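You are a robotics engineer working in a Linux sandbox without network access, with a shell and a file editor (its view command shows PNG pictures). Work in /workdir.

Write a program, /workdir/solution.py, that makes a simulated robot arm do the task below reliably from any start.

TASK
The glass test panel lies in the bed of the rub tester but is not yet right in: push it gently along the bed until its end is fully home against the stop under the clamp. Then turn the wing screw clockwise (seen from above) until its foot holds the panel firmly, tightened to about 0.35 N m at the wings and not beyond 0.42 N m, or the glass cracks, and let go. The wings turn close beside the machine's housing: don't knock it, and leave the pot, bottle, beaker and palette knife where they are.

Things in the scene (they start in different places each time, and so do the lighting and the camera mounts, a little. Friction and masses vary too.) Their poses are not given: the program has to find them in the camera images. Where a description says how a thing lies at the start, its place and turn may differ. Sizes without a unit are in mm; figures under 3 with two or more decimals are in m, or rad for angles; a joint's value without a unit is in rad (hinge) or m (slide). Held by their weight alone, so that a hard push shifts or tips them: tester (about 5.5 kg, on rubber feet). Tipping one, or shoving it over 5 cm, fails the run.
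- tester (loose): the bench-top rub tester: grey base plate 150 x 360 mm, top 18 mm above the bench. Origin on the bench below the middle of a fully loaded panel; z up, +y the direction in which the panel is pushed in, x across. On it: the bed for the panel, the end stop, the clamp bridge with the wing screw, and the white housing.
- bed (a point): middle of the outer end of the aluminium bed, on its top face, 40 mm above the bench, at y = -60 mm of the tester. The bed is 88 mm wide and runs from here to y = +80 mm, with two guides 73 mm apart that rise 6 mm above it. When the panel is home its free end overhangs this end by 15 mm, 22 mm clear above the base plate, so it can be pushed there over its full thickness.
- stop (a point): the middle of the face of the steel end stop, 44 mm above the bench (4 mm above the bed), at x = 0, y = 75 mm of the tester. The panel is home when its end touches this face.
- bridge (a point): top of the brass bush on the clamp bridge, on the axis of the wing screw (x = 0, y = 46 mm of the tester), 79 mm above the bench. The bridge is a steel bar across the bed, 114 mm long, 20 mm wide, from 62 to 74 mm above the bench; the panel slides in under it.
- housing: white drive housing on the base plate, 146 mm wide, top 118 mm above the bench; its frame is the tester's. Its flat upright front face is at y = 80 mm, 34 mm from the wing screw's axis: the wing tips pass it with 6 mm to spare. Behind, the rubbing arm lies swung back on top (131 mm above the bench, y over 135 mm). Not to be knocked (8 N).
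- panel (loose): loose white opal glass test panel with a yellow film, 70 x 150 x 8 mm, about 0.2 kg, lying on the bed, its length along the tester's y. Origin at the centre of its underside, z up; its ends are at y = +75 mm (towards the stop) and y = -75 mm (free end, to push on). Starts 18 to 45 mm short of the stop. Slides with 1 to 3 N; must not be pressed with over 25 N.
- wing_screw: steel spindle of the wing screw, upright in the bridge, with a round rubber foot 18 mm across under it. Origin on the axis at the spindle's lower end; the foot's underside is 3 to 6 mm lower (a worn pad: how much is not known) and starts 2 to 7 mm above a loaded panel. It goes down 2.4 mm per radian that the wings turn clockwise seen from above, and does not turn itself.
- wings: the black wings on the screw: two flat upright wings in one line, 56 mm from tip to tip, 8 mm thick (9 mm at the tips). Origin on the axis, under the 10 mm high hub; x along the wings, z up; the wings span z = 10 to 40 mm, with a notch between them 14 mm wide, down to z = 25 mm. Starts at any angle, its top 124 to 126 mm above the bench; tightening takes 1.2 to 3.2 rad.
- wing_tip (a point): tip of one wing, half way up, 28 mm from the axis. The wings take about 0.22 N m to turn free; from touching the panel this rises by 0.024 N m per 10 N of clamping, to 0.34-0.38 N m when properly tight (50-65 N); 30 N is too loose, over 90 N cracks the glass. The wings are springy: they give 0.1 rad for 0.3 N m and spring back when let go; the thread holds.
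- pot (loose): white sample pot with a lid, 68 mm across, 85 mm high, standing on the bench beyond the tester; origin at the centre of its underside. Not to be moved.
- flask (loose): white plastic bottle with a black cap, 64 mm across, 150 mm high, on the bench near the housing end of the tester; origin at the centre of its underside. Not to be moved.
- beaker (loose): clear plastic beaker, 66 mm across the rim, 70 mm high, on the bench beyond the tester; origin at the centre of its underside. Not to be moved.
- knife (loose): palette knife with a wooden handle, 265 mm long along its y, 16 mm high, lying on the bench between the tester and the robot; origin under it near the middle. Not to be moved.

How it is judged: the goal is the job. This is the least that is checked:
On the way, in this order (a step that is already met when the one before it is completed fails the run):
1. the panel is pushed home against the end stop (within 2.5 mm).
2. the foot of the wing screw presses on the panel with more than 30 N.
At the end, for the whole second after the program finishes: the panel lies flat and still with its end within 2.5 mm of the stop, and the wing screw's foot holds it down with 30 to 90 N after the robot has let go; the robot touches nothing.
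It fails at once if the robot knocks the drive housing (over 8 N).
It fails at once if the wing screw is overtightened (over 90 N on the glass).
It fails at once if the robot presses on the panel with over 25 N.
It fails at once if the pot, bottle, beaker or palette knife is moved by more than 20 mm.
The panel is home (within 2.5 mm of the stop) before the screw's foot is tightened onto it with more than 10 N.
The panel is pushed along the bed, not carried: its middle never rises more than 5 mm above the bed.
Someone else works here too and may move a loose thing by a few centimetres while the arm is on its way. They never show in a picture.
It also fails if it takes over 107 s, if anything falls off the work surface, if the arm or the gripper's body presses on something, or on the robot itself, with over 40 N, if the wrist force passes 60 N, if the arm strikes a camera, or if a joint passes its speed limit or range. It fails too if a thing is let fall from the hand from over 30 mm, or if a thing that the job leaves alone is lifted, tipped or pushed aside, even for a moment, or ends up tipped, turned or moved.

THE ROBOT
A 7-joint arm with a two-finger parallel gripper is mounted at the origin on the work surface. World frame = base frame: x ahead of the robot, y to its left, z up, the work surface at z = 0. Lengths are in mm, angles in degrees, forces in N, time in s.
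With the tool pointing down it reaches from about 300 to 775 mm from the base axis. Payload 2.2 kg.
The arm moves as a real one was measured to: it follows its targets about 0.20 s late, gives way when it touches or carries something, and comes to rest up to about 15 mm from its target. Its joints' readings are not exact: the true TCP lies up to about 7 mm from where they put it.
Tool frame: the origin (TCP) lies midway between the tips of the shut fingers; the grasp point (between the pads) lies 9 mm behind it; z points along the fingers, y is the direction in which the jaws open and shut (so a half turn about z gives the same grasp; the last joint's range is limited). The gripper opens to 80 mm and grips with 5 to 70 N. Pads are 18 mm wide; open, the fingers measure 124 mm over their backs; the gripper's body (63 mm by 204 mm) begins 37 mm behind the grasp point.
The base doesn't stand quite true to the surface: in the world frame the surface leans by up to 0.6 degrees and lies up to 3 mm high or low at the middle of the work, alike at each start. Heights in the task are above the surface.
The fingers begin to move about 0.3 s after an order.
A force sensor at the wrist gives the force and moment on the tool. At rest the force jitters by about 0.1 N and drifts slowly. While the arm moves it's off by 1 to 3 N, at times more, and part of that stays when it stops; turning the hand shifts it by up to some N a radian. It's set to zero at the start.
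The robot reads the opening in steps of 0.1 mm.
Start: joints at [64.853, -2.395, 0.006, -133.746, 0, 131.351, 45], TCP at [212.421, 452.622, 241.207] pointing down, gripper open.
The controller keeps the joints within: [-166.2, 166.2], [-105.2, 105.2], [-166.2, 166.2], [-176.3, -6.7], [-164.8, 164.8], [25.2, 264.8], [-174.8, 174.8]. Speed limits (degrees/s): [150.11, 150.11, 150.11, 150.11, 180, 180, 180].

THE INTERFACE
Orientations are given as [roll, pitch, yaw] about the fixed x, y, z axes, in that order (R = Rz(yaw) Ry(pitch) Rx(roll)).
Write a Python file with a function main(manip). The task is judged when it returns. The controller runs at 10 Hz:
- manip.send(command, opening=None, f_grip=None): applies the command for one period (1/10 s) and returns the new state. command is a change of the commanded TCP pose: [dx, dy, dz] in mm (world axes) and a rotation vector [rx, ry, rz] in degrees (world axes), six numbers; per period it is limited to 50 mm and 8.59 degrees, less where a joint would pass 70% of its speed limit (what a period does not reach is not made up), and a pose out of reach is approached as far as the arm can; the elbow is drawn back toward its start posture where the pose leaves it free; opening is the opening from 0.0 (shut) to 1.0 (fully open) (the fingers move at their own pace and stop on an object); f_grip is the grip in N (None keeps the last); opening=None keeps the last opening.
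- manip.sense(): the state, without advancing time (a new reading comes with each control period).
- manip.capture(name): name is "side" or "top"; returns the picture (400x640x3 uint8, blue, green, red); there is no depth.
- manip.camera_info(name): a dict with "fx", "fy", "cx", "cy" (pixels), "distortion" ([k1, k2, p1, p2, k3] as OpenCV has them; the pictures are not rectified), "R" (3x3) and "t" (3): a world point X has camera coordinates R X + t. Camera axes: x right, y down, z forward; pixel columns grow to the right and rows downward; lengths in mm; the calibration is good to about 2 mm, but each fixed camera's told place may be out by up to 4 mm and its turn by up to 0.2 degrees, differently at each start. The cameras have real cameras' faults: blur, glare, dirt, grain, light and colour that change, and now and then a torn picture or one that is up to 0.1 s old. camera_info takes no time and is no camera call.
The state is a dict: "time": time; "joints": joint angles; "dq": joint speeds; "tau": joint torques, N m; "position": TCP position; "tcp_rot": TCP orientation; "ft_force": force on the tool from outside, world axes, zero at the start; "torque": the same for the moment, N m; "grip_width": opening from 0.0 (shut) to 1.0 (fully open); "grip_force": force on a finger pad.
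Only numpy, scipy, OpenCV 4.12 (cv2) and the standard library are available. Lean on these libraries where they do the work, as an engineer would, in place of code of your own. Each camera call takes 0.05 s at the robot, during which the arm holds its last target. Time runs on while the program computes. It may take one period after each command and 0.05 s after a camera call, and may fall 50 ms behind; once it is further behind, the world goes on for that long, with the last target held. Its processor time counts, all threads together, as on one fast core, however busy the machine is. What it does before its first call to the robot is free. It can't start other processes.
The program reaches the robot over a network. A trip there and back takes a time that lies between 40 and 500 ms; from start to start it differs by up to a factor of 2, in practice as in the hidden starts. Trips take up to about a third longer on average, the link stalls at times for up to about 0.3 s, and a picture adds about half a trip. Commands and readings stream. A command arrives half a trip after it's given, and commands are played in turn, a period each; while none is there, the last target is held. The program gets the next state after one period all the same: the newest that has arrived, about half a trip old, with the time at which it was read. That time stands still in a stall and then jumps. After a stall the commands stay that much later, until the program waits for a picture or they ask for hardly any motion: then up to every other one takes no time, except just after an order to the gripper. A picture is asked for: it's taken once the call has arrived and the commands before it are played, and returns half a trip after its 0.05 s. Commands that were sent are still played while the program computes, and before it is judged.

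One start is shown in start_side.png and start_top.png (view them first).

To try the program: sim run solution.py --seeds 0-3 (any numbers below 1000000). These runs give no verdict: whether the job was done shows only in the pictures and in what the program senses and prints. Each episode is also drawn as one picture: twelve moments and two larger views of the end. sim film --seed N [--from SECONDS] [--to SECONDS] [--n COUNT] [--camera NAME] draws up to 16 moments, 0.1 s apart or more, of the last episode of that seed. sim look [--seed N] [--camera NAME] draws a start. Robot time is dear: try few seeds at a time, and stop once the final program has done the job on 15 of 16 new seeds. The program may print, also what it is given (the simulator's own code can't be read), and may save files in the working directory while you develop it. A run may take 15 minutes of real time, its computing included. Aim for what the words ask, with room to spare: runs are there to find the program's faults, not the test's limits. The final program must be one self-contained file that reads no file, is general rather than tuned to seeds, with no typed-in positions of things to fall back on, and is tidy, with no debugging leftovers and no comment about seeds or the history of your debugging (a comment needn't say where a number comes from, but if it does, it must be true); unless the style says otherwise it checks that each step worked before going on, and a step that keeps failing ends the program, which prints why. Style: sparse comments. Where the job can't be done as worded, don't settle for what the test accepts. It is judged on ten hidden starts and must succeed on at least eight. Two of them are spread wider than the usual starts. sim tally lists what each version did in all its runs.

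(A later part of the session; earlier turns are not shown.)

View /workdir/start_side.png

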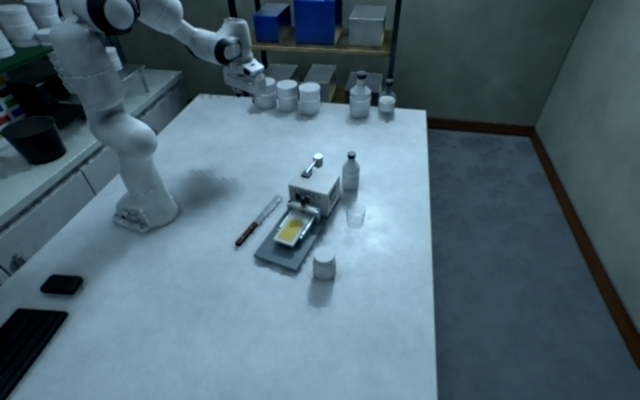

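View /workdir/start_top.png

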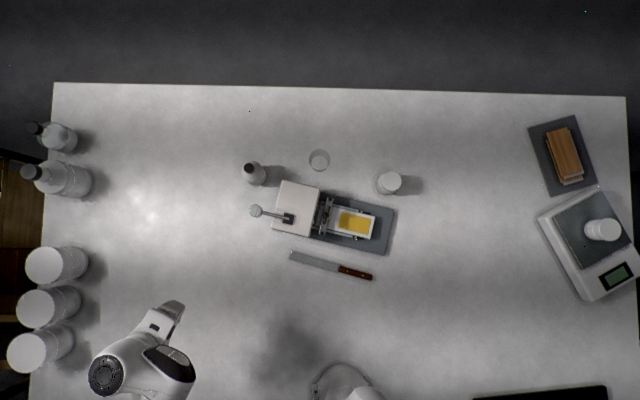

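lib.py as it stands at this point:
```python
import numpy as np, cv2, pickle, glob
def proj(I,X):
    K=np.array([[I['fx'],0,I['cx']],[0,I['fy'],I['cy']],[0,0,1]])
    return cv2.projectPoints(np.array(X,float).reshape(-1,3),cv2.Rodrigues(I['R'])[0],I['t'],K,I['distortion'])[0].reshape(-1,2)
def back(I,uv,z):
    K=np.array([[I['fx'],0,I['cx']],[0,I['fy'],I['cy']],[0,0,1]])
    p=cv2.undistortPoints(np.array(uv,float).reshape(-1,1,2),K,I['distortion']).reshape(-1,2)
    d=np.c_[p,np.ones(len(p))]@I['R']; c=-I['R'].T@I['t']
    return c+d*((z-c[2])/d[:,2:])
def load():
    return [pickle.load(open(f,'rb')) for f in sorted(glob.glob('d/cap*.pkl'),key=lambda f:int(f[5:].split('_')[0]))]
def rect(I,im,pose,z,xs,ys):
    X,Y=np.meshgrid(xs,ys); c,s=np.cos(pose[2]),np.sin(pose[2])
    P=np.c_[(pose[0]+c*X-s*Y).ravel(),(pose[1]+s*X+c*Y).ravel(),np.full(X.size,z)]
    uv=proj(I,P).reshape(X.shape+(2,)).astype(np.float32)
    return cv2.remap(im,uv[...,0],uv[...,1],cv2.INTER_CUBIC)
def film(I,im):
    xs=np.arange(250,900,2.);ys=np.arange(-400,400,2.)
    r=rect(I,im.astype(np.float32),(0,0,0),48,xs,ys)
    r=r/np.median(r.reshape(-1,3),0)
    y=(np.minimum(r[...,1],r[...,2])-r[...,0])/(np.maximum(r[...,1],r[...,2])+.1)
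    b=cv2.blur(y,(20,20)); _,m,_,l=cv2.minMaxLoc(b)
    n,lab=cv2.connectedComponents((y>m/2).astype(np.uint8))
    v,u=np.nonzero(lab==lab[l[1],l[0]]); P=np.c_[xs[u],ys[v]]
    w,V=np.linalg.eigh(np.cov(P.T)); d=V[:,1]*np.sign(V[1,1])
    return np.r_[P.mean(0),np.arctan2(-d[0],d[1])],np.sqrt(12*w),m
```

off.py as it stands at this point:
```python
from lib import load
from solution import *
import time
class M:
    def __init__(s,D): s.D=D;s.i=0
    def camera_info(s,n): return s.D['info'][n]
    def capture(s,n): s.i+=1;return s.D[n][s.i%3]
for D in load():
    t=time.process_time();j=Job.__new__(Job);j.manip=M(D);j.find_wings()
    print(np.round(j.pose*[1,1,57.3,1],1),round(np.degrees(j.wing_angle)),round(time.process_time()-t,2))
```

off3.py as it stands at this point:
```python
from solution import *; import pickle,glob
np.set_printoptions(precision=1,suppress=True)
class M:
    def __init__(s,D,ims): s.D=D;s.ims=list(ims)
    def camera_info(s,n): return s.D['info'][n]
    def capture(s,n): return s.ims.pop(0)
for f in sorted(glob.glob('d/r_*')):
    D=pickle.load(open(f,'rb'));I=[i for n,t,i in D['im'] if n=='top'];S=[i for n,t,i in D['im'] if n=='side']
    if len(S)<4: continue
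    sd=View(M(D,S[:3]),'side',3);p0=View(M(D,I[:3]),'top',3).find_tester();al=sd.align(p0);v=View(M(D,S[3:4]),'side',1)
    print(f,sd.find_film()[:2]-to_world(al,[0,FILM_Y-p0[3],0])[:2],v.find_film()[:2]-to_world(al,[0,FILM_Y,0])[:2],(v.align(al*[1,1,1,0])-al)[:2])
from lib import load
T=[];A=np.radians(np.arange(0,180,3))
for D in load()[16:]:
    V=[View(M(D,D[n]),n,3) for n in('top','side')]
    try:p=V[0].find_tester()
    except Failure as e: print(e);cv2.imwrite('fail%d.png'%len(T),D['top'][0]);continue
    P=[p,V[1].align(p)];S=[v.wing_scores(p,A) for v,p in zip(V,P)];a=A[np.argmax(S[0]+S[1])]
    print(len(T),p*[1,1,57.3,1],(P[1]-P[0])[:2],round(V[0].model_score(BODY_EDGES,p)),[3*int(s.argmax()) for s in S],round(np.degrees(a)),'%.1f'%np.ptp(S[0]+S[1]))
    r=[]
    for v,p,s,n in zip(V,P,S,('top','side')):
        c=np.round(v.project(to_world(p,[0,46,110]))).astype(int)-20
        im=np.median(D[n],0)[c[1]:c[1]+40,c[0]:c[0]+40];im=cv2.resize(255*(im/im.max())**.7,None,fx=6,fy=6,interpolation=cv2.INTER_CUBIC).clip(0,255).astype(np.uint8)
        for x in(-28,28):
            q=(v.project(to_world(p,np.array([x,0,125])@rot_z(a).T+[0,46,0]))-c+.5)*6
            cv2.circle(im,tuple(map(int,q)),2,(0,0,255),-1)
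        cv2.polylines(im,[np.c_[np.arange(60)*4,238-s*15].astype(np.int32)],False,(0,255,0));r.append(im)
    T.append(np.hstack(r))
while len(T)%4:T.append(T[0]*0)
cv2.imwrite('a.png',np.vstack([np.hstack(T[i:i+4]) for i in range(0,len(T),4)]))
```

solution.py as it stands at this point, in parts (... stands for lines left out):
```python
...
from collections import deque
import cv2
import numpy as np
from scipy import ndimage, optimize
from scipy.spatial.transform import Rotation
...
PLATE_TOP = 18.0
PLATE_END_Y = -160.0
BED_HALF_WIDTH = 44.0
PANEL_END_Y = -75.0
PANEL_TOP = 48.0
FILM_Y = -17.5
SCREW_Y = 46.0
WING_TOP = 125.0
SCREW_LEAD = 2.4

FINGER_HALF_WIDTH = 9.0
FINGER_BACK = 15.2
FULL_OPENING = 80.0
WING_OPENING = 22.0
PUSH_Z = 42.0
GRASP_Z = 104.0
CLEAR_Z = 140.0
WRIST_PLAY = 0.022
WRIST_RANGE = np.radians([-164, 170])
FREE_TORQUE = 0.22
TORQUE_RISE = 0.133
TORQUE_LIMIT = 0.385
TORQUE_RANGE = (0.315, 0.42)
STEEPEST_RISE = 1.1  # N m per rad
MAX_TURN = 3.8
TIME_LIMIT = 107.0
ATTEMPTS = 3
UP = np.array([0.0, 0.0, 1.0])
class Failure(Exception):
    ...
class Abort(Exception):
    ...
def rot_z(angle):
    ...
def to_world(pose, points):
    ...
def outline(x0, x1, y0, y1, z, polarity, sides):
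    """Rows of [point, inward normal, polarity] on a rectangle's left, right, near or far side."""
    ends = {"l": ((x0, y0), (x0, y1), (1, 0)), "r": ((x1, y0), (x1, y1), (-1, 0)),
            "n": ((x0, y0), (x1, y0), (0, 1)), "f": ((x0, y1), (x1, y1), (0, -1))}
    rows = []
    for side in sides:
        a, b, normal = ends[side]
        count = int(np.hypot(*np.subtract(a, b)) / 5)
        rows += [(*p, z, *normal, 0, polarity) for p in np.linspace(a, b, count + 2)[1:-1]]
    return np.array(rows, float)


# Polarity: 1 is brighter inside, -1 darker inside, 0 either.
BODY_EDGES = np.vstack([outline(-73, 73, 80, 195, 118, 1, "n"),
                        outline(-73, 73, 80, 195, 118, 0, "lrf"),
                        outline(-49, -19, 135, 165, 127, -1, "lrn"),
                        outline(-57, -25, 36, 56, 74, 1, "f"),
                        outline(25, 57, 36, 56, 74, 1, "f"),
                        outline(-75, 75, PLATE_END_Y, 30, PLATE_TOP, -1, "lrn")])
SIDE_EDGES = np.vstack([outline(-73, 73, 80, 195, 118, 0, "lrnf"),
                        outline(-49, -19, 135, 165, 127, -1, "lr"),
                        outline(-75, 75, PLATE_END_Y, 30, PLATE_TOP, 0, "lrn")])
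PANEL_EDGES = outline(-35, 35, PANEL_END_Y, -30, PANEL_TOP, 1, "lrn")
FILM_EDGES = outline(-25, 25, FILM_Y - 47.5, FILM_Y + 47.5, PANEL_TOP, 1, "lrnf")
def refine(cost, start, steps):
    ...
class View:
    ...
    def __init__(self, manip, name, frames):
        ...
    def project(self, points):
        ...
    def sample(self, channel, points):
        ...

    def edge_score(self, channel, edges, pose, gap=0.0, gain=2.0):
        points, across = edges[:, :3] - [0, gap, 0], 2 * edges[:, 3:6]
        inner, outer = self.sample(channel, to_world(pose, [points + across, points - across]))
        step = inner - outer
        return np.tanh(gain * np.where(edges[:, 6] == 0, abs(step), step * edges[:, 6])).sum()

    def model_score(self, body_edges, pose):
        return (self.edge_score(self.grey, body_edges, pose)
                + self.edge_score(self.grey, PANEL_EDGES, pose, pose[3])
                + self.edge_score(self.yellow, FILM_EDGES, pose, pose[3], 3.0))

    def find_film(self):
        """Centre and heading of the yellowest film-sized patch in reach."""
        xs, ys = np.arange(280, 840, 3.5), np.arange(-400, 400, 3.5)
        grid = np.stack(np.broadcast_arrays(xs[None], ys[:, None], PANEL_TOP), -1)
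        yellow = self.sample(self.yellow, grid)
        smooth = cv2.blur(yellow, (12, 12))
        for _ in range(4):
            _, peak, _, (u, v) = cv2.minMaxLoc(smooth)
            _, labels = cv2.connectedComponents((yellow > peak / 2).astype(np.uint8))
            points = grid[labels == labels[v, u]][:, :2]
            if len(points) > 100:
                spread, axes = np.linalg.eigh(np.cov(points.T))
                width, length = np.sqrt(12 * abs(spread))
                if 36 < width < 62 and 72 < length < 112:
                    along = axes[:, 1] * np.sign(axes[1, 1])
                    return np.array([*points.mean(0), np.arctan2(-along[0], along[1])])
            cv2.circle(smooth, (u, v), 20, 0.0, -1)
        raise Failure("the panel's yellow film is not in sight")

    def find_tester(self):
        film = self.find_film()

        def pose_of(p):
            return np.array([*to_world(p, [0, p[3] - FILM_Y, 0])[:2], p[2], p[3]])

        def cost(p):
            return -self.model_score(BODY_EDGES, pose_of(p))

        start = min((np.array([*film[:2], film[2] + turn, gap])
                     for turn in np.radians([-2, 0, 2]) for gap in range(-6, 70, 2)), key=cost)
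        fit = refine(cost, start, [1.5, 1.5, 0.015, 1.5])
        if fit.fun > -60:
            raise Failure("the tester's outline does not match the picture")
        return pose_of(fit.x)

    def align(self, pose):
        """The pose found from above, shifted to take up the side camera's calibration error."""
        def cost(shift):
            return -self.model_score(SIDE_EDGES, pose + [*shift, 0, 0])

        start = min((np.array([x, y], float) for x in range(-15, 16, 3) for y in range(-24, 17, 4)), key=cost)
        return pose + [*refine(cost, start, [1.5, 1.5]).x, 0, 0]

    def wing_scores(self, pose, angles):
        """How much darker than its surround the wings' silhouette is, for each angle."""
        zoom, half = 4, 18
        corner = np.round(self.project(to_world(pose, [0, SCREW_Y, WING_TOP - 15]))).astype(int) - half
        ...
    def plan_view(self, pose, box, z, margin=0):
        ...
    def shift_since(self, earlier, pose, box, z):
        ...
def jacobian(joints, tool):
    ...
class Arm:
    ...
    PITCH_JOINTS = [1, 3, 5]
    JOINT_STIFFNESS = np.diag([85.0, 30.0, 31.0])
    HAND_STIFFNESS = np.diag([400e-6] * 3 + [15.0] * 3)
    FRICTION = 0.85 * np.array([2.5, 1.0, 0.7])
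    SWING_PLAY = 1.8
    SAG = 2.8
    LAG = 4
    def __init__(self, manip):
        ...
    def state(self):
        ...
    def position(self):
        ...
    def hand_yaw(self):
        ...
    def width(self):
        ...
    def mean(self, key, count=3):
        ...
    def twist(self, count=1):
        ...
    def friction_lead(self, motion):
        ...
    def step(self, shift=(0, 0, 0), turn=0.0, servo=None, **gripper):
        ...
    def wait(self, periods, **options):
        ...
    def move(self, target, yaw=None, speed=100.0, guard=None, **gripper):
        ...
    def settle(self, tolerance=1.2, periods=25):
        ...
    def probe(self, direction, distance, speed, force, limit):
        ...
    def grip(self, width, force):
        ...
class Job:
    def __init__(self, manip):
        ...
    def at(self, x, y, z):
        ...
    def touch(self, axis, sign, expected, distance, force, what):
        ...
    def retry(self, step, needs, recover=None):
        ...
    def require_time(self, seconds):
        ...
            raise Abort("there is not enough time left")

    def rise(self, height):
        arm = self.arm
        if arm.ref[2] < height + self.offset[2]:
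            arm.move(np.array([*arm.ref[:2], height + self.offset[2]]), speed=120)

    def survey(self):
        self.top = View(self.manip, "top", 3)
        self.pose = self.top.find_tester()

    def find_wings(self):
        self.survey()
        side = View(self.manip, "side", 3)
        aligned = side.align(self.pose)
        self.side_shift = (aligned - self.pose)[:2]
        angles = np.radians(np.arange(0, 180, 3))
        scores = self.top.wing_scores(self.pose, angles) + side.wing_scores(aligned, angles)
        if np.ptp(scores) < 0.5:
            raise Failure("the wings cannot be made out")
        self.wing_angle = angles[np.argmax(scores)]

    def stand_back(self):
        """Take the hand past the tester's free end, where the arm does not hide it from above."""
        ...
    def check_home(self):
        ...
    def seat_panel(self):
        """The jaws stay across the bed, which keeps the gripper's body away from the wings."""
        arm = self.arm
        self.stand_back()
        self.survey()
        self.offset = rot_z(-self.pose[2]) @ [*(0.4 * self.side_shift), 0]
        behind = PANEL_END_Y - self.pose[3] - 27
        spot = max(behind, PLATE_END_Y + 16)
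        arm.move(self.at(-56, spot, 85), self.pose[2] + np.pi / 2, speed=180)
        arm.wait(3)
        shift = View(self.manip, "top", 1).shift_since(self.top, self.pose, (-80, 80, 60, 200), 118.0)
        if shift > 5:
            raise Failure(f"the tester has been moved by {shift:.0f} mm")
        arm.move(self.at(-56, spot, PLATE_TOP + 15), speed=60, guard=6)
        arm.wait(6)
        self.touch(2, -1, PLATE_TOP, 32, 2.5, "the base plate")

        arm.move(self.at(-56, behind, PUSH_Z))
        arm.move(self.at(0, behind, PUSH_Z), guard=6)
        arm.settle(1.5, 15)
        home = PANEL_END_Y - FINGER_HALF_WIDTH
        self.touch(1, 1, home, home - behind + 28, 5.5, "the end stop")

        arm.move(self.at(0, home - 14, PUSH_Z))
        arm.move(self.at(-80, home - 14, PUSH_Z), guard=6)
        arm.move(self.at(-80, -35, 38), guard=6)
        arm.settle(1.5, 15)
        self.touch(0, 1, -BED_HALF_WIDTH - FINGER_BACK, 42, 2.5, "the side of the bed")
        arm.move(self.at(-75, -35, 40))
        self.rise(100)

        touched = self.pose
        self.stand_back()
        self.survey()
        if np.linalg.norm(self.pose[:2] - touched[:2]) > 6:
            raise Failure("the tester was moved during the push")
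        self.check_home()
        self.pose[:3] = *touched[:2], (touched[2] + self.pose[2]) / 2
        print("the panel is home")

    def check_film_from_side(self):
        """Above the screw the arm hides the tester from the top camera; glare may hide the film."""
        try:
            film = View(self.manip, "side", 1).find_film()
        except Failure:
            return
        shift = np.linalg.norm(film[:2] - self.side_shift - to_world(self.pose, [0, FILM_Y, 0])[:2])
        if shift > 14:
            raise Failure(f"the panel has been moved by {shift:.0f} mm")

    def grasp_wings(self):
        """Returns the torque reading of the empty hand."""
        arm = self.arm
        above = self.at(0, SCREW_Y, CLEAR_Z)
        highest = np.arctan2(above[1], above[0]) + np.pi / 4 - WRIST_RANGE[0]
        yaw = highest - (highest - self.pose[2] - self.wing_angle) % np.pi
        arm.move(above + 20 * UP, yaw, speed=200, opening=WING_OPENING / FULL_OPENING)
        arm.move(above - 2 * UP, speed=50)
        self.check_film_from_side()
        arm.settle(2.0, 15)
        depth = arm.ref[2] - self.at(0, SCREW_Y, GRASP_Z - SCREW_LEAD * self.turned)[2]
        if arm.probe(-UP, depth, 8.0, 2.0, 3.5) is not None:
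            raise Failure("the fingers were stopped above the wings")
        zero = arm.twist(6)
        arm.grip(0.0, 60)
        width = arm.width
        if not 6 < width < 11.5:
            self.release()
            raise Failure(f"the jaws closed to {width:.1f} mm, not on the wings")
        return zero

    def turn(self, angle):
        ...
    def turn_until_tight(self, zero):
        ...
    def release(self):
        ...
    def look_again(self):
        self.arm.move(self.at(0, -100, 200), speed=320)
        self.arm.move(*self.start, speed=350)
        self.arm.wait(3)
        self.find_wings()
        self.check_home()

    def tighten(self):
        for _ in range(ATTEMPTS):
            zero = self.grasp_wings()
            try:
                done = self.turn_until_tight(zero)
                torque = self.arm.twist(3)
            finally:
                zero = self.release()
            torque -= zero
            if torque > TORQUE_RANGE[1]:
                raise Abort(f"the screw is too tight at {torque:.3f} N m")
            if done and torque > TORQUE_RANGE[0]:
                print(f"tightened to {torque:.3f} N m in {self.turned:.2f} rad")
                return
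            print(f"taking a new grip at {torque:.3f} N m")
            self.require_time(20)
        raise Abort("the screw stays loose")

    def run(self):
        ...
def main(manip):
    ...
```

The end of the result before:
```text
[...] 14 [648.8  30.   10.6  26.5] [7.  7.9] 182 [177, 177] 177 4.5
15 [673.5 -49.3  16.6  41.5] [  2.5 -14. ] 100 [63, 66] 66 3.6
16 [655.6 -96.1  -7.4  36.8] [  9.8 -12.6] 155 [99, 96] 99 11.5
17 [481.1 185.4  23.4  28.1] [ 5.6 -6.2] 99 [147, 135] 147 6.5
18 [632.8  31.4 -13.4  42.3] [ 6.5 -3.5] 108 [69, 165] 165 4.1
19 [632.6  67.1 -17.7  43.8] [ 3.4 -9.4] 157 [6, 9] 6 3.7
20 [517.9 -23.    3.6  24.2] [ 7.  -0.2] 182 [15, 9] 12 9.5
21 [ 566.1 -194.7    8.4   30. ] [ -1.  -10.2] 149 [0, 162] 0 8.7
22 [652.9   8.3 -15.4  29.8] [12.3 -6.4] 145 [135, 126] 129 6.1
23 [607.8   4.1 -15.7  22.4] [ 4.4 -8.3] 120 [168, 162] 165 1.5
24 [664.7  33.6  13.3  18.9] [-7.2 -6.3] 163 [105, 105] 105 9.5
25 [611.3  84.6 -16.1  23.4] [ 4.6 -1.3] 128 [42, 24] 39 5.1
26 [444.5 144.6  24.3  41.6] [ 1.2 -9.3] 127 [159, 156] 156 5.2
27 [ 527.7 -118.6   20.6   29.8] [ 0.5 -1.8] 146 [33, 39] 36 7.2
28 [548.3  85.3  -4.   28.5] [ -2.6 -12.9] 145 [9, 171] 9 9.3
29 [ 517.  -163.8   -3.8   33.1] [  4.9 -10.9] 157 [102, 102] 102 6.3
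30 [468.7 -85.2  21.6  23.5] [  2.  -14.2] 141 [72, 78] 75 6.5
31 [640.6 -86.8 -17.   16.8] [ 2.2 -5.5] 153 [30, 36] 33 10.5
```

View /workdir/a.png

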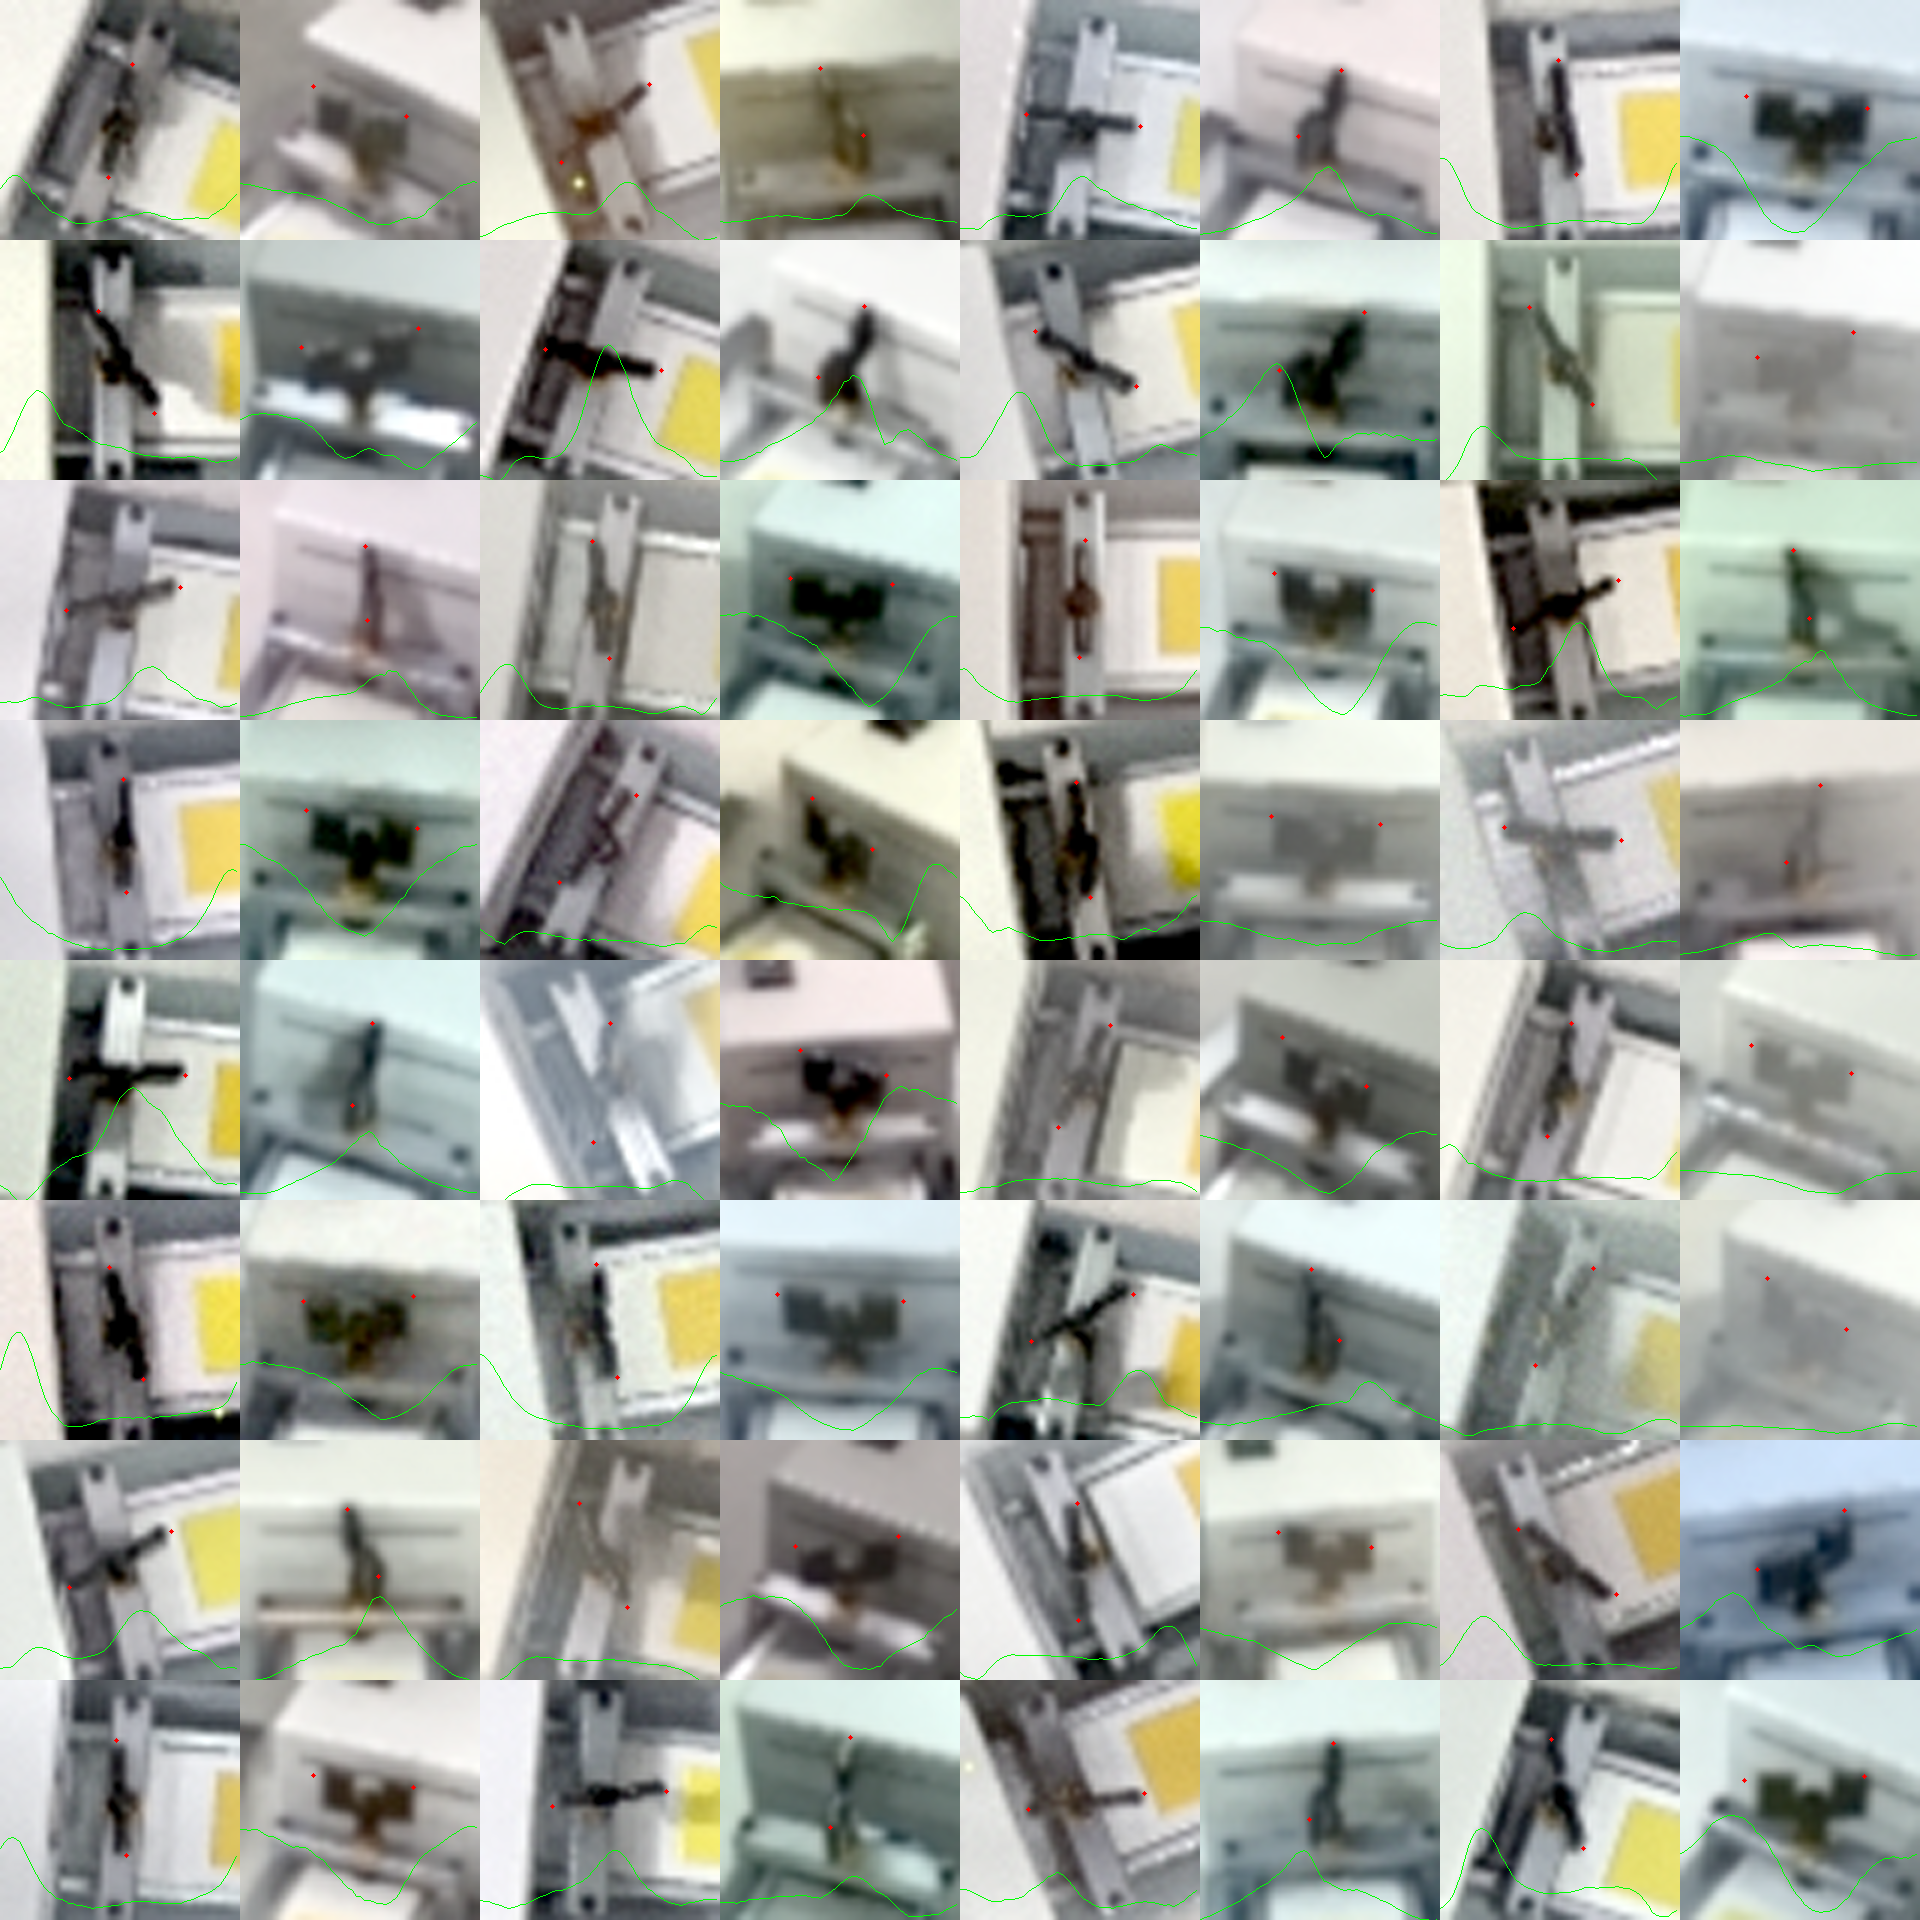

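```bash
cd /workdir; python3 - <<'E'
s=open('solution.py').read()
def rep(a,b):
    global s
    assert s.count(a)==1,a
    s=s.replace(a,b)
rep('''outline(-75, 75, PLATE_END_Y, 30, PLATE_TOP, 0, "lrn")])''','''outline(-75, 75, PLATE_END_Y, 30, PLATE_TOP, 0, "l")])''')
rep('''    def model_score(self, body_edges, pose):
        return (self.edge_score(self.grey, body_edges, pose)
                + self.edge_score(self.grey, PANEL_EDGES, pose, pose[3])
                + self.edge_score(self.yellow, FILM_EDGES, pose, pose[3], 3.0))
''','''    def film_score(self, pose):
        return self.edge_score(self.yellow, FILM_EDGES, pose, pose[3], 3.0)
''')
rep('''            return -self.model_score(BODY_EDGES, pose_of(p))
''','''            pose = pose_of(p)
            return -(self.edge_score(self.grey, BODY_EDGES, pose) + self.film_score(pose)
                     + self.edge_score(self.grey, PANEL_EDGES, pose, pose[3]))
''')
rep('''            return -self.model_score(SIDE_EDGES, pose + [*shift, 0, 0])
''','''            shifted = pose + [*shift, 0, 0]
            return -(self.edge_score(self.grey, SIDE_EDGES, shifted) + 2 * self.film_score(shifted))
''')
rep('''        start = min((np.array([x, y], float) for x in range(-15, 16, 3) for y in range(-24, 17, 4)), key=cost)
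''','''        start = min((np.array([x, y], float) for x in range(-15, 16, 3) for y in range(-20, 21, 4)),
                    key=cost)
''')
rep("SCREW_LEAD = 2.4\n","SCREW_LEAD = 2.4\nWING_STIFFNESS = 3.0  # N m per rad\n")
rep('''            torque -= zero
''','''            torque -= zero
            self.wing_angle += torque / WING_STIFFNESS + WRIST_PLAY
''')
rep("if shift > 14:","if shift > 15:")
open('solution.py','w').write(s)
E
sed -i 's/,round(V\[0\].model_score(BODY_EDGES,p))//' off3.py; python3 off3.py
```

```text
d/r_4968.pkl [-0.5  2.3] [-1.2  5. ] [-1.2  5.7]
d/r_5261.pkl [-1.2  0.7] [-1.4  4.3] [-0.7  2.1]
d/r_6156.pkl [-1.3  1.2] [0.2 1.8] [ 0.7 -0.1]
d/r_6205.pkl [-0.6  4.6] [-1.2  6.4] [-0.4  2.3]
d/r_6926.pkl [-0.8  3.4] [-0.2  4.4] [0.2 0.7]
d/r_7935.pkl [-1.2  2.2] [1.5 8.6] [1.  2.9]
d/r_8172.pkl [-4.   2.2] [-0.6  8.4] [0.1 1.3]
d/r_8286.pkl [-1.2  3.2] [-0.4  8.3] [-0.5  2.3]
d/r_8573.pkl [0.2 3. ] [-0.3 13.7] [0.2 1.3]
d/r_9253.pkl [ 0.4 -0.3] [ 0.4 -0. ] [-1.2  0.6]
d/r_9718.pkl [-1.5  3.5] [-1.2  4.6] [0.9 1. ]
0 [504.5  31.8 -22.4  27.6] [ 3.6 -4.9] [12, 177] 9 5.5
1 [483.5 -66.9  19.3  41.5] [-6.1 -4.5] [108, 111] 111 5.6
2 [525.9  18.2 -10.4  31. ] [  2.3 -16.6] [90, 96] 93 7.7
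3 [685.1 -98.5   5.5  19.9] [  1.2 -11.2] [3, 9] 3 10.4
4 [ 520.2 -130.3   -1.    40.5] [ 6.9 -6.4] [27, 15] 27 7.8
5 [559.3 -19.8 -19.   23.3] [ 1.4 -6. ] [96, 99] 99 14.8
6 [ 594.  -107.1   13.1   43.3] [-0.5 -4.2] [45, 54] 51 10.3
7 [609.7  57.9   0.3  39.5] [ -3.2 -13. ] [30, 42] 30 4.7
8 [631.9   8.4  -8.   39.1] [2.8 4.5] [114, 114] 114 6.2
9 [544.4  89.6  -8.1  42. ] [6.  2.3] [21, 15] 18 9.2
10 [487.2  70.3   0.1  20.4] [11.7 -7.3] [3, 168] 0 7.6
11 [515.3  11.1   8.6  41.7] [ 4.  -1.2] [105, 105] 105 9.5
12 [635.6 -24.6   7.   17.7] [-3.2 -9.6] [174, 0] 174 11.4
13 [532.3 103.3 -25.9  30.3] [  5.3 -11.9] [171, 162] 168 6.1
14 [648.8  30.   10.6  26.5] [5.9 7.8] [177, 177] 177 4.5
15 [673.5 -49.3  16.6  41.5] [  1.2 -10.9] [63, 66] 63 3.8
16 [655.6 -96.1  -7.4  36.8] [  9.5 -10. ] [99, 96] 99 11.8
17 [481.1 185.4  23.4  28.1] [ 5.6 -6.7] [147, 135] 147 6.5
18 [632.8  31.4 -13.4  42.3] [ 9.3 -5.4] [69, 165] 162 3.9
19 [632.6  67.1 -17.7  43.8] [ 3.3 -5.3] [6, 6] 6 3.8
20 [517.9 -23.    3.6  24.2] [ 6.4 -1.6] [15, 15] 15 9.6
21 [ 566.1 -194.7    8.4   30. ] [-1.8 -9.7] [0, 165] 177 8.8
22 [652.9   8.3 -15.4  29.8] [11.2 -6.6] [135, 126] 129 6.3
23 [607.8   4.1 -15.7  22.4] [ 3.6 -8.7] [168, 159] 165 1.5
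24 [664.7  33.6  13.3  18.9] [-8.1 -1.1] [105, 105] 105 9.0
25 [611.3  84.6 -16.1  23.4] [ 6.3 -2.4] [42, 33] 42 5.1
26 [444.5 144.6  24.3  41.6] [-2.1 -4.2] [159, 156] 156 5.4
27 [ 527.7 -118.6   20.6   29.8] [-0.3 -2.8] [33, 42] 36 7.1
28 [548.3  85.3  -4.   28.5] [ -0.8 -10.4] [9, 3] 6 9.1
29 [ 517.  -163.8   -3.8   33.1] [  3.3 -11.3] [102, 102] 102 6.3
30 [468.7 -85.2  21.6  23.5] [  1.3 -11.2] [72, 78] 75 6.5
31 [640.6 -86.8 -17.   16.8] [ 4.3 -4.8] [30, 36] 30 10.1
```

```bash
cd /workdir; python3 - <<'E'
s=open('solution.py').read()
a=s.index("        try:\n            film = View");b=s.index("    def grasp_wings")
s=s[:a]+'''        side = View(self.manip, "side", 1)
        try:
            film = side.find_film()
        except Failure:
            return
        guess = np.array([*(film[:2] - FILM_Y * rot_z(self.pose[2])[:2, 1]), self.pose[2], 0.0])
        shift = np.linalg.norm(side.align(guess)[:2] - self.side_shift - self.pose[:2])
        if shift > 12:
            raise Failure(f"the panel has been moved by {shift:.0f} mm")

'''+s[b:]
s=s.replace('''        self.check_home()
        self.pose[:3] = *touched[:2], (touched[2] + self.pose[2]) / 2
        print("the panel is home")''','''        self.check_home()
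        self.pose[:3] = *touched[:2], (touched[2] + self.pose[2]) / 2
        print(f"the panel is home; gap seen from above {self.pose[3]:.1f} mm")''')
open('solution.py','w').write(s)
E
cat > off4.py <<'E'
from solution import *; import pickle,glob
class M:
    def __init__(s,D,ims): s.D=D;s.ims=list(ims)
    def camera_info(s,n): return s.D['info'][n]
    def capture(s,n): return s.ims.pop(0)
for f in sorted(glob.glob('d/r_*')):
    D=pickle.load(open(f,'rb'));I=[i for n,t,i in D['im'] if n=='top'];S=[i for n,t,i in D['im'] if n=='side']
    if len(S)<4: continue
    o=[]
    for d in((0,0),(22,0),(0,-22)):
        j=Job.__new__(Job);j.manip=M(D,I[:3]+S[:4]);j.find_wings();j.pose[:2]+=d
        try:j.check_film_from_side();o.append('ok')
        except Failure as e:o.append(str(e)[-6:])
    print(f,o)
E
python3 off4.py; sim run solution.py --seeds 200-207
```

```text
d/r_4968.pkl ['ok', ' 24 mm', ' 28 mm']
d/r_5261.pkl ['ok', ' 23 mm', ' 24 mm']
d/r_6156.pkl ['ok', ' 21 mm', ' 22 mm']
d/r_6205.pkl ['ok', ' 23 mm', ' 24 mm']
d/r_6926.pkl ['ok', ' 22 mm', ' 23 mm']
d/r_7935.pkl ['ok', ' 21 mm', ' 25 mm']
d/r_8172.pkl ['ok', ' 22 mm', ' 23 mm']
d/r_8286.pkl ['ok', ' 23 mm', ' 24 mm']
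d/r_8573.pkl ['ok', ' 22 mm', ' 23 mm']
d/r_9253.pkl ['ok', ' 23 mm', ' 23 mm']
d/r_9718.pkl ['ok', ' 20 mm', ' 25 mm']
seed 200: ran (66.73 s, 0.07 s of it while the program computed)
  peaks (forces smoothed over 0.04 s; joint_speed as a share of its limit): {'wrist_N': 7.45, 'joint_speed': 0.27}
  printed:
    the panel is home; gap seen from above 0.1 mm
    tightened to 0.355 N m in 1.93 rad
seed 201: ran (70.83 s, 0.11 s of it while the program computed)
  peaks (forces smoothed over 0.04 s; joint_speed as a share of its limit): {'wrist_N': 7.9, 'joint_speed': 0.31}
  printed:
    the panel is home; gap seen from above -0.3 mm
    tightened to 0.350 N m in 2.42 rad
seed 202: ran (77.49 s, 0.16 s of it while the program computed)
  peaks (forces smoothed over 0.04 s; joint_speed as a share of its limit): {'wrist_N': 6.94, 'joint_speed': 0.49}
  printed:
    the panel is home; gap seen from above 0.0 mm
    tighten, attempt 1: the panel has been moved by 146 mm
    tightened to 0.345 N m in 2.57 rad
seed 203: ran (64.33 s)
  peaks (forces smoothed over 0.04 s; joint_speed as a share of its limit): {'wrist_N': 7.23, 'joint_speed': 0.26}
  printed:
    the panel is home; gap seen from above -1.3 mm
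    tightened to 0.340 N m in 2.17 rad
seed 204: ran (71.51 s, 0.2 s of it while the program computed)
  peaks (forces smoothed over 0.04 s; joint_speed as a share of its limit): {'wrist_N': 7.38, 'joint_speed': 0.26}
  printed:
    the panel is home; gap seen from above -0.3 mm
    tightened to 0.361 N m in 2.62 rad
seed 205: ran (75.41 s, 0.05 s of it while the program computed)
  peaks (forces smoothed over 0.04 s; joint_speed as a share of its limit): {'wrist_N': 8.42, 'joint_speed': 0.27}
  printed:
    the panel is home; gap seen from above -0.1 mm
    tightened to 0.361 N m in 2.66 rad
seed 206: ran (68.98 s, 0.06 s of it while the program computed)
  peaks (forces smoothed over 0.04 s; joint_speed as a share of its limit): {'wrist_N': 7.55, 'joint_speed': 0.28}
  printed:
    the panel is home; gap seen from above -0.5 mm
    tightened to 0.347 N m in 2.59 rad
seed 207: ran (71.19 s, 0.12 s of it while the program computed)
  peaks (forces smoothed over 0.04 s; joint_speed as a share of its limit): {'wrist_N': 9.69, 'joint_speed': 0.29}
  printed:
    the panel is home; gap seen from above -0.0 mm
    tightened to 0.354 N m in 2.27 rad
seed 200 drawn, picture: /workdir/pics/film_77_200.png
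seed 201 drawn, picture: /workdir/pics/film_77_201.png
seed 202 drawn, picture: /workdir/pics/film_77_202.png
seed 203 drawn, picture: /workdir/pics/film_77_203.png
seed 204 drawn, picture: /workdir/pics/film_77_204.png
seed 205 drawn, picture: /workdir/pics/film_77_205.png
seed 206 drawn, picture: /workdir/pics/film_77_206.png
seed 207 drawn, picture: /workdir/pics/film_77_207.png
8 run
```

```bash
cd /workdir; cat solution.py wrap.py > dev.py; sim run dev.py --seeds 202 | tee o.txt; python3 - $(awk '/key/{print $2}' o.txt) <<'E'
from solution import *; import pickle,sys
class M:
    def __init__(s,D,ims): s.D=D;s.ims=list(ims)
    def camera_info(s,n): return s.D['info'][n]
    def capture(s,n): return s.ims.pop(0)
D=pickle.load(open('d/r_%s.pkl'%sys.argv[1],'rb'));S=[i for n,t,i in D['im'] if n=='side']
v=View(M(D,S[3:4]),'side',1);im=S[3].copy()
try:
    f=v.find_film();print(f);cv2.circle(im,tuple(map(int,v.project(np.r_[f[:2],48.]))),4,(0,0,255))
except Failure as e:print(e)
cv2.imwrite('a.png',cv2.resize(np.hstack([S[0][80:360,150:470],im[80:360,150:470],cv2.cvtColor((v.yellow*400+60).clip(0,255).astype(np.uint8),8)[80:360,150:470]]),None,fx=2,fy=2))
E
```

View /workdir/a.png

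```text
seed 202: ran (83.98 s, 0.68 s of it while the program computed)
  peaks (forces smoothed over 0.04 s; joint_speed as a share of its limit): {'wrist_N': 7.29, 'joint_speed': 0.53}
  printed:
    survey t 0.9 [522.1  82.2   9.6  32.1] [0. 0. 0.] 
    survey t 6.5 [520.5  81.5  10.6  32. ] [0. 0. 0.] 
    survey t 35.3 [521.5  82.2   9.4   0.4] [4.7 0.6 0.1] 
    the panel is home; gap seen from above 0.4 mm
    tighten, attempt 1: the panel has been moved by 166 mm
    survey t 44.5 [520.3  81.8  10.5  -0. ] [4.7 0.6 0.1] 
    grasp_wings t 58.2 [520.3  81.8  10.5  -0. ] [4.7 0.6 0.1] w 7.4
    tightened to 0.347 N m in 2.57 rad
    side [7.8 3.1] T 79.1
    survey t 82.6 [520.3  81.3  10.5  -0.2] [4.7 0.6 0.1] 
    key 6479
seed 202 drawn, picture: /workdir/pics/film_78_202.png
1 run
[6.82343529e+02 2.16388235e+01 1.28951079e-01]
```

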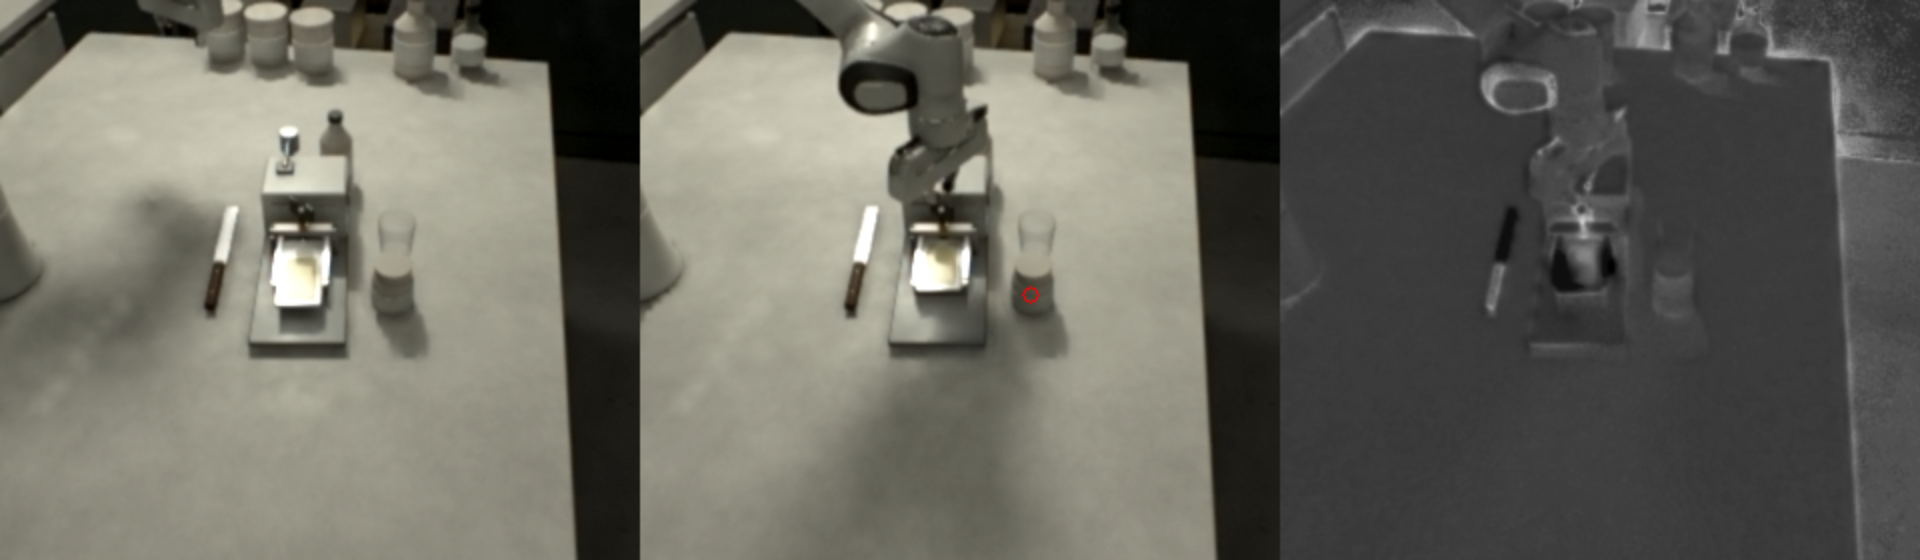

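```bash
cd /workdir; python3 - <<'E'
s=open('solution.py').read()
def rep(a,b):
    global s
    assert s.count(a)==1,a
    s=s.replace(a,b)
rep('''            _, labels = cv2''','''            if peak < 0.2:
                break
            _, labels = cv2''')
a=s.index("    def find_tester");b=s.index("    def align")
s=s[:a]+'''    def find_tester(self, film, doubt=0):
        """Fit the tester's edges, given the film's centre (to within `doubt`) and heading."""
        def pose_of(p):
            return np.array([*to_world(p, [0, p[3] - FILM_Y, 0])[:2], p[2], p[3]])

        def cost(p):
            pose = pose_of(p)
            return -(self.edge_score(self.grey, BODY_EDGES, pose) + self.film_score(pose)
                     + self.edge_score(self.grey, PANEL_EDGES, pose, pose[3]))

        shifts, fits = range(-doubt, doubt + 1, 4), []
        for turn in np.radians([-2, 0, 2]):
            starts = (np.array([*(film[:2] + [x, y]), film[2] + turn, gap])
                      for x in shifts for y in shifts for gap in range(-6, 66, 3))
            fits.append(refine(cost, min(starts, key=cost), [1.5, 1.5, 0.015, 1.5]))
        fit = min(fits, key=lambda f: f.fun)
        if fit.fun > -60:
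            raise Failure("the tester's outline does not match the picture")
        return pose_of(fit.x)

'''+s[b:]
rep('''    def survey(self):
        self.top = View(self.manip, "top", 3)
        self.pose = self.top.find_tester()
''','''    def survey(self):
        self.top = View(self.manip, "top", 3)
        try:
            self.pose = self.top.find_tester(self.top.find_film())
        except Failure:
            # Glare can wash the film out; start from where it should be instead.
            if self.pose is None:
                self.pose = self.top.find_tester(View(self.manip, "side", 1).find_film(), 12)
            else:
                film = to_world(self.pose, [0, FILM_Y - self.pose[3], 0])
                self.pose = self.top.find_tester(np.array([*film[:2], self.pose[2]]), 8)
''')
rep('''        touched = self.pose
        self.stand_back()''','''        touched = self.pose = self.pose * [1, 1, 1, 0]
        self.stand_back()''')
open('solution.py','w').write(s)
E
cat > off.py <<'E'
from lib import load
from solution import *
import time
np.set_printoptions(precision=1,suppress=True)
class M:
    def __init__(s,D): s.D=D;s.i=0
    def camera_info(s,n): return s.D['info'][n]
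    def capture(s,n): s.i+=1;return s.D[n][s.i%3]
oi=View.__init__
for D in load():
    View.__init__=oi
    t=time.process_time();j=Job.__new__(Job);j.pose=None;j.manip=M(D);j.find_wings();p=j.pose.copy();t1=time.process_time()
    def g(s,m,n,f):
        oi(s,m,n,f)
        if n=='top':s.yellow*=0
    View.__init__=g;j.pose=None
    try:j.survey();e=(j.pose-p)*[1,1,57.3,1]
    except Failure as x:e=x
    t2=time.process_time();j.pose=p.copy();j.survey()
    print(p*[1,1,57.3,1],round(np.degrees(j.wing_angle)),'%.1f %.1f'%(t1-t,t2-t1),e,(j.pose-p)*[1,1,57.3,1])
E
python3 off.py; sed -i 's/j=Job.__new__(Job);/&j.pose=None;/' off4.py; python3 off4.py
```

```text
[612.3 -12.7 -23.7  17.6] 69 0.2 1.2 [ 0.2 -0.2  0.1 -0. ] [ 0.2 -0.2  0.1 -0. ]
[566.2 -95.4   3.5  33.5] 147 0.2 1.1 [-0.3  0.   0.   0.2] [-0.3  0.   0.   0.3]
[ 446.6 -121.3  -21.3   25.5] 168 0.3 1.2 [ 0.  -0.   0.   0.4] [ 0.  -0.   0.   0.4]
[669.1  89.7  23.7  33. ] 159 0.2 1.2 [-0.1 -0.  -0.   0.3] [-0.1 -0.  -0.   0.3]
[548.3 -21.9  -6.2  28.4] 87 0.3 1.2 [-0.   0.  -0.   0.1] [-0.   0.  -0.   0.1]
[534.3  -4.8 -20.8  32.4] 162 0.2 1.2 [ 0.2 -0.   0.1  0.1] [ 0.2 -0.   0.1  0.1]
[570.9  66.2 -14.3  20.5] 168 0.2 1.2 [-0.4  0.  -0.1  0.2] [-0.5  0.  -0.1  0.2]
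[473.3 101.5 -10.7  34.1] 105 0.2 0.0 the panel's yellow film is not in sight [0.1 0.  0.  0.1]
[503.8 -81.7  14.   20.8] 9 0.3 0.0 the panel's yellow film is not in sight [-0.  -0.  -0.   0.2]
[ 646.3 -151.8  -17.4   40.7] 126 0.3 1.2 [-0.  0. -0.  0.] [-0.  0.  0.  0.]
[533.5 110.4  15.4  33. ] 159 0.2 1.2 [0.2 0.  0.  0. ] [0.2 0.  0.1 0. ]
[613.2 -78.7 -23.7  19.5] 123 0.2 1.2 [ 0.1 -0.   0.   0.2] [ 0.1 -0.   0.   0.2]
[466.7 150.5 -17.   37.5] 30 0.2 1.2 [-0.4  0.1 -0.1  0.2] [-0.3  0.1 -0.1  0.2]
[505.4  -5.2 -11.8  18.6] 72 0.2 1.1 [0.  0.  0.  0.2] [0.  0.  0.  0.1]
[476.5  65.7  18.3  29.1] 102 0.2 1.1 [-0.5 -0.2 -0.2 -0.1] [-0.5 -0.2 -0.2 -0.1]
[646.5  -1.3 -23.4  40.6] 135 0.2 1.1 [-0.7  0.  -0.3 -0.5] [-0.7  0.1 -0.3 -0.4]
[504.5  31.8 -22.4  27.6] 9 0.2 1.2 [ 0.3 -0.1  0.1  0.2] [ 0.3 -0.1  0.1  0.1]
[483.5 -66.9  19.3  41.5] 111 0.2 1.2 [ 0.  0.  0. -0.] [ 0.  0.  0. -0.]
[525.9  18.2 -10.4  31. ] 93 0.2 1.1 [-0.3  0.  -0.1 -0.1] [-0.3  0.1 -0.1 -0.1]
[685.1 -98.4   5.5  19.9] 3 0.2 1.2 [ 0.2  0.   0.  -0.1] [ 0.1  0.   0.  -0.2]
[ 521.9 -130.8   -2.    39.9] 27 0.2 1.2 [ 0.1 -0.1  0.1  0.2] [ 0.1 -0.1  0.1  0.2]
[559.3 -19.8 -19.   23.4] 99 0.2 1.2 [-0.1  0.  -0.   0.2] [-0.1  0.  -0.   0.2]
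[ 594.  -107.1   13.1   43.3] 51 0.2 1.2 [ 0.2  0.   0.  -0.2] [ 0.2  0.   0.  -0.1]
[609.8  57.9   0.4  39.5] 30 0.2 1.1 [-0.4 -0.  -0.1 -0.5] [-0.4 -0.  -0.1 -0.5]
[631.9   8.4  -8.   39.2] 114 0.2 1.2 [-0.   0.  -0.  -0.1] [-0.   0.  -0.  -0.1]
[544.5  89.6  -8.1  42. ] 18 0.2 1.2 [-0.6  0.1 -0.2  0. ] [-0.6  0.1 -0.2  0.1]
[487.2  70.3   0.1  20.4] 3 0.2 1.2 [ 0.   0.  -0.  -0.2] [ 0.  -0.  -0.  -0.3]
[515.3  11.1   8.6  41.7] 105 0.2 1.1 [0.2 0.1 0.1 0.1] [0.1 0.1 0.1 0.1]
[635.6 -24.6   7.   17.7] 174 0.2 1.1 [ 0.2 -0.   0.1 -0.1] [ 0.2  0.   0.1 -0.1]
[532.3 103.3 -25.9  30.3] 168 0.2 1.2 [-0.4  0.2 -0.1  0.3] [-0.4  0.2 -0.1  0.3]
[648.8  30.   10.6  26.5] 177 0.3 1.2 [-0.9 -0.1  0.1  1. ] [-0.9 -0.1  0.1  0.9]
[673.5 -49.3  16.6  41.5] 66 0.3 1.2 [-0.8 -0.1 -0.1  0. ] [-0.8 -0.1 -0.1  0. ]
[655.5 -96.3  -7.4  36.6] 99 0.3 1.2 [-0.7  0.2 -0.2 -0.2] [-0.7  0.2 -0.2 -0.2]
[481.6 185.3  23.1  27.7] 141 0.2 1.2 [-0.6  0.1  0.3  0.4] [-0.6  0.1  0.3  0.4]
[632.8  31.4 -13.5  42.3] 162 0.2 1.1 [0.2 0.  0.1 0. ] [0.2 0.  0.1 0. ]
[632.6  67.1 -17.7  43.8] 6 0.2 1.1 [ 0.  -0.   0.   0.1] [ 0. -0.  0.  0.]
[517.9 -23.    3.6  24.2] 15 0.2 1.2 [-0.3 -0.  -0.   0.5] [-0.2 -0.  -0.   0.5]
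[ 566.1 -194.7    8.4   30. ] 177 0.3 1.2 [ 0.3  0.1  0.1 -0.2] [ 0.2  0.1  0.1 -0.1]
[652.9   8.3 -15.4  29.8] 129 0.3 1.3 [-0.3  0.  -0.   0.1] [-0.3  0.  -0.   0.1]
[607.8   4.1 -15.8  22.4] 165 0.3 1.3 [-0.5  0.1 -0.1  0.2] [-0.5  0.1 -0.1  0.2]
[664.7  33.6  13.3  18.9] 105 0.2 1.2 [-0.2 -0.   0.  -0.1] [-0.2 -0.   0.  -0.1]
[611.3  84.6 -16.1  23.4] 42 0.2 1.1 [ 0.  -0.   0.   0.1] [0.  0.  0.  0.1]
[444.5 144.6  24.3  41.6] 156 0.3 1.2 [-0.4 -0.2 -0.1  0. ] [-0.4 -0.2 -0.1  0. ]
[ 527.7 -118.6   20.6   29.8] 36 0.2 1.2 [-0.6 -0.3 -0.2 -0.2] [-0.6 -0.3 -0.2 -0.2]
[548.3  85.3  -4.   28.5] 6 0.2 1.2 [ 0.5 -0.   0.1  0. ] [0.5 0.  0.1 0. ]
[ 518.3 -163.9   -4.7   32.9] 102 0.2 1.2 [-0.1 -0.  -0.  -0. ] [-0.1 -0.  -0.  -0.1]
[468.7 -85.2  21.6  23.5] 75 0.2 1.2 [ 0.6  0.2  0.2 -0. ] [ 0.6  0.2  0.2 -0. ]
[640.6 -86.8 -17.   16.8] 30 0.2 1.2 [ 0.3 -0.1  0.1 -0. ] [ 0.3 -0.1  0.1 -0. ]
d/r_4968.pkl ['ok', ' 24 mm', ' 28 mm']
d/r_5261.pkl ['ok', ' 23 mm', ' 24 mm']
d/r_6156.pkl ['ok', ' 21 mm', ' 22 mm']
d/r_6205.pkl ['ok', ' 23 mm', ' 24 mm']
d/r_6479.pkl ['ok', 'ok', 'ok']
d/r_6926.pkl ['ok', ' 22 mm', ' 23 mm']
d/r_7935.pkl ['ok', ' 21 mm', ' 25 mm']
d/r_8172.pkl ['ok', 'ok', 'ok']
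d/r_8286.pkl ['ok', ' 23 mm', ' 24 mm']
d/r_8573.pkl ['ok', ' 22 mm', ' 23 mm']
d/r_9253.pkl ['ok', 'ok', 'ok']
d/r_9718.pkl ['ok', ' 20 mm', ' 25 mm']
```

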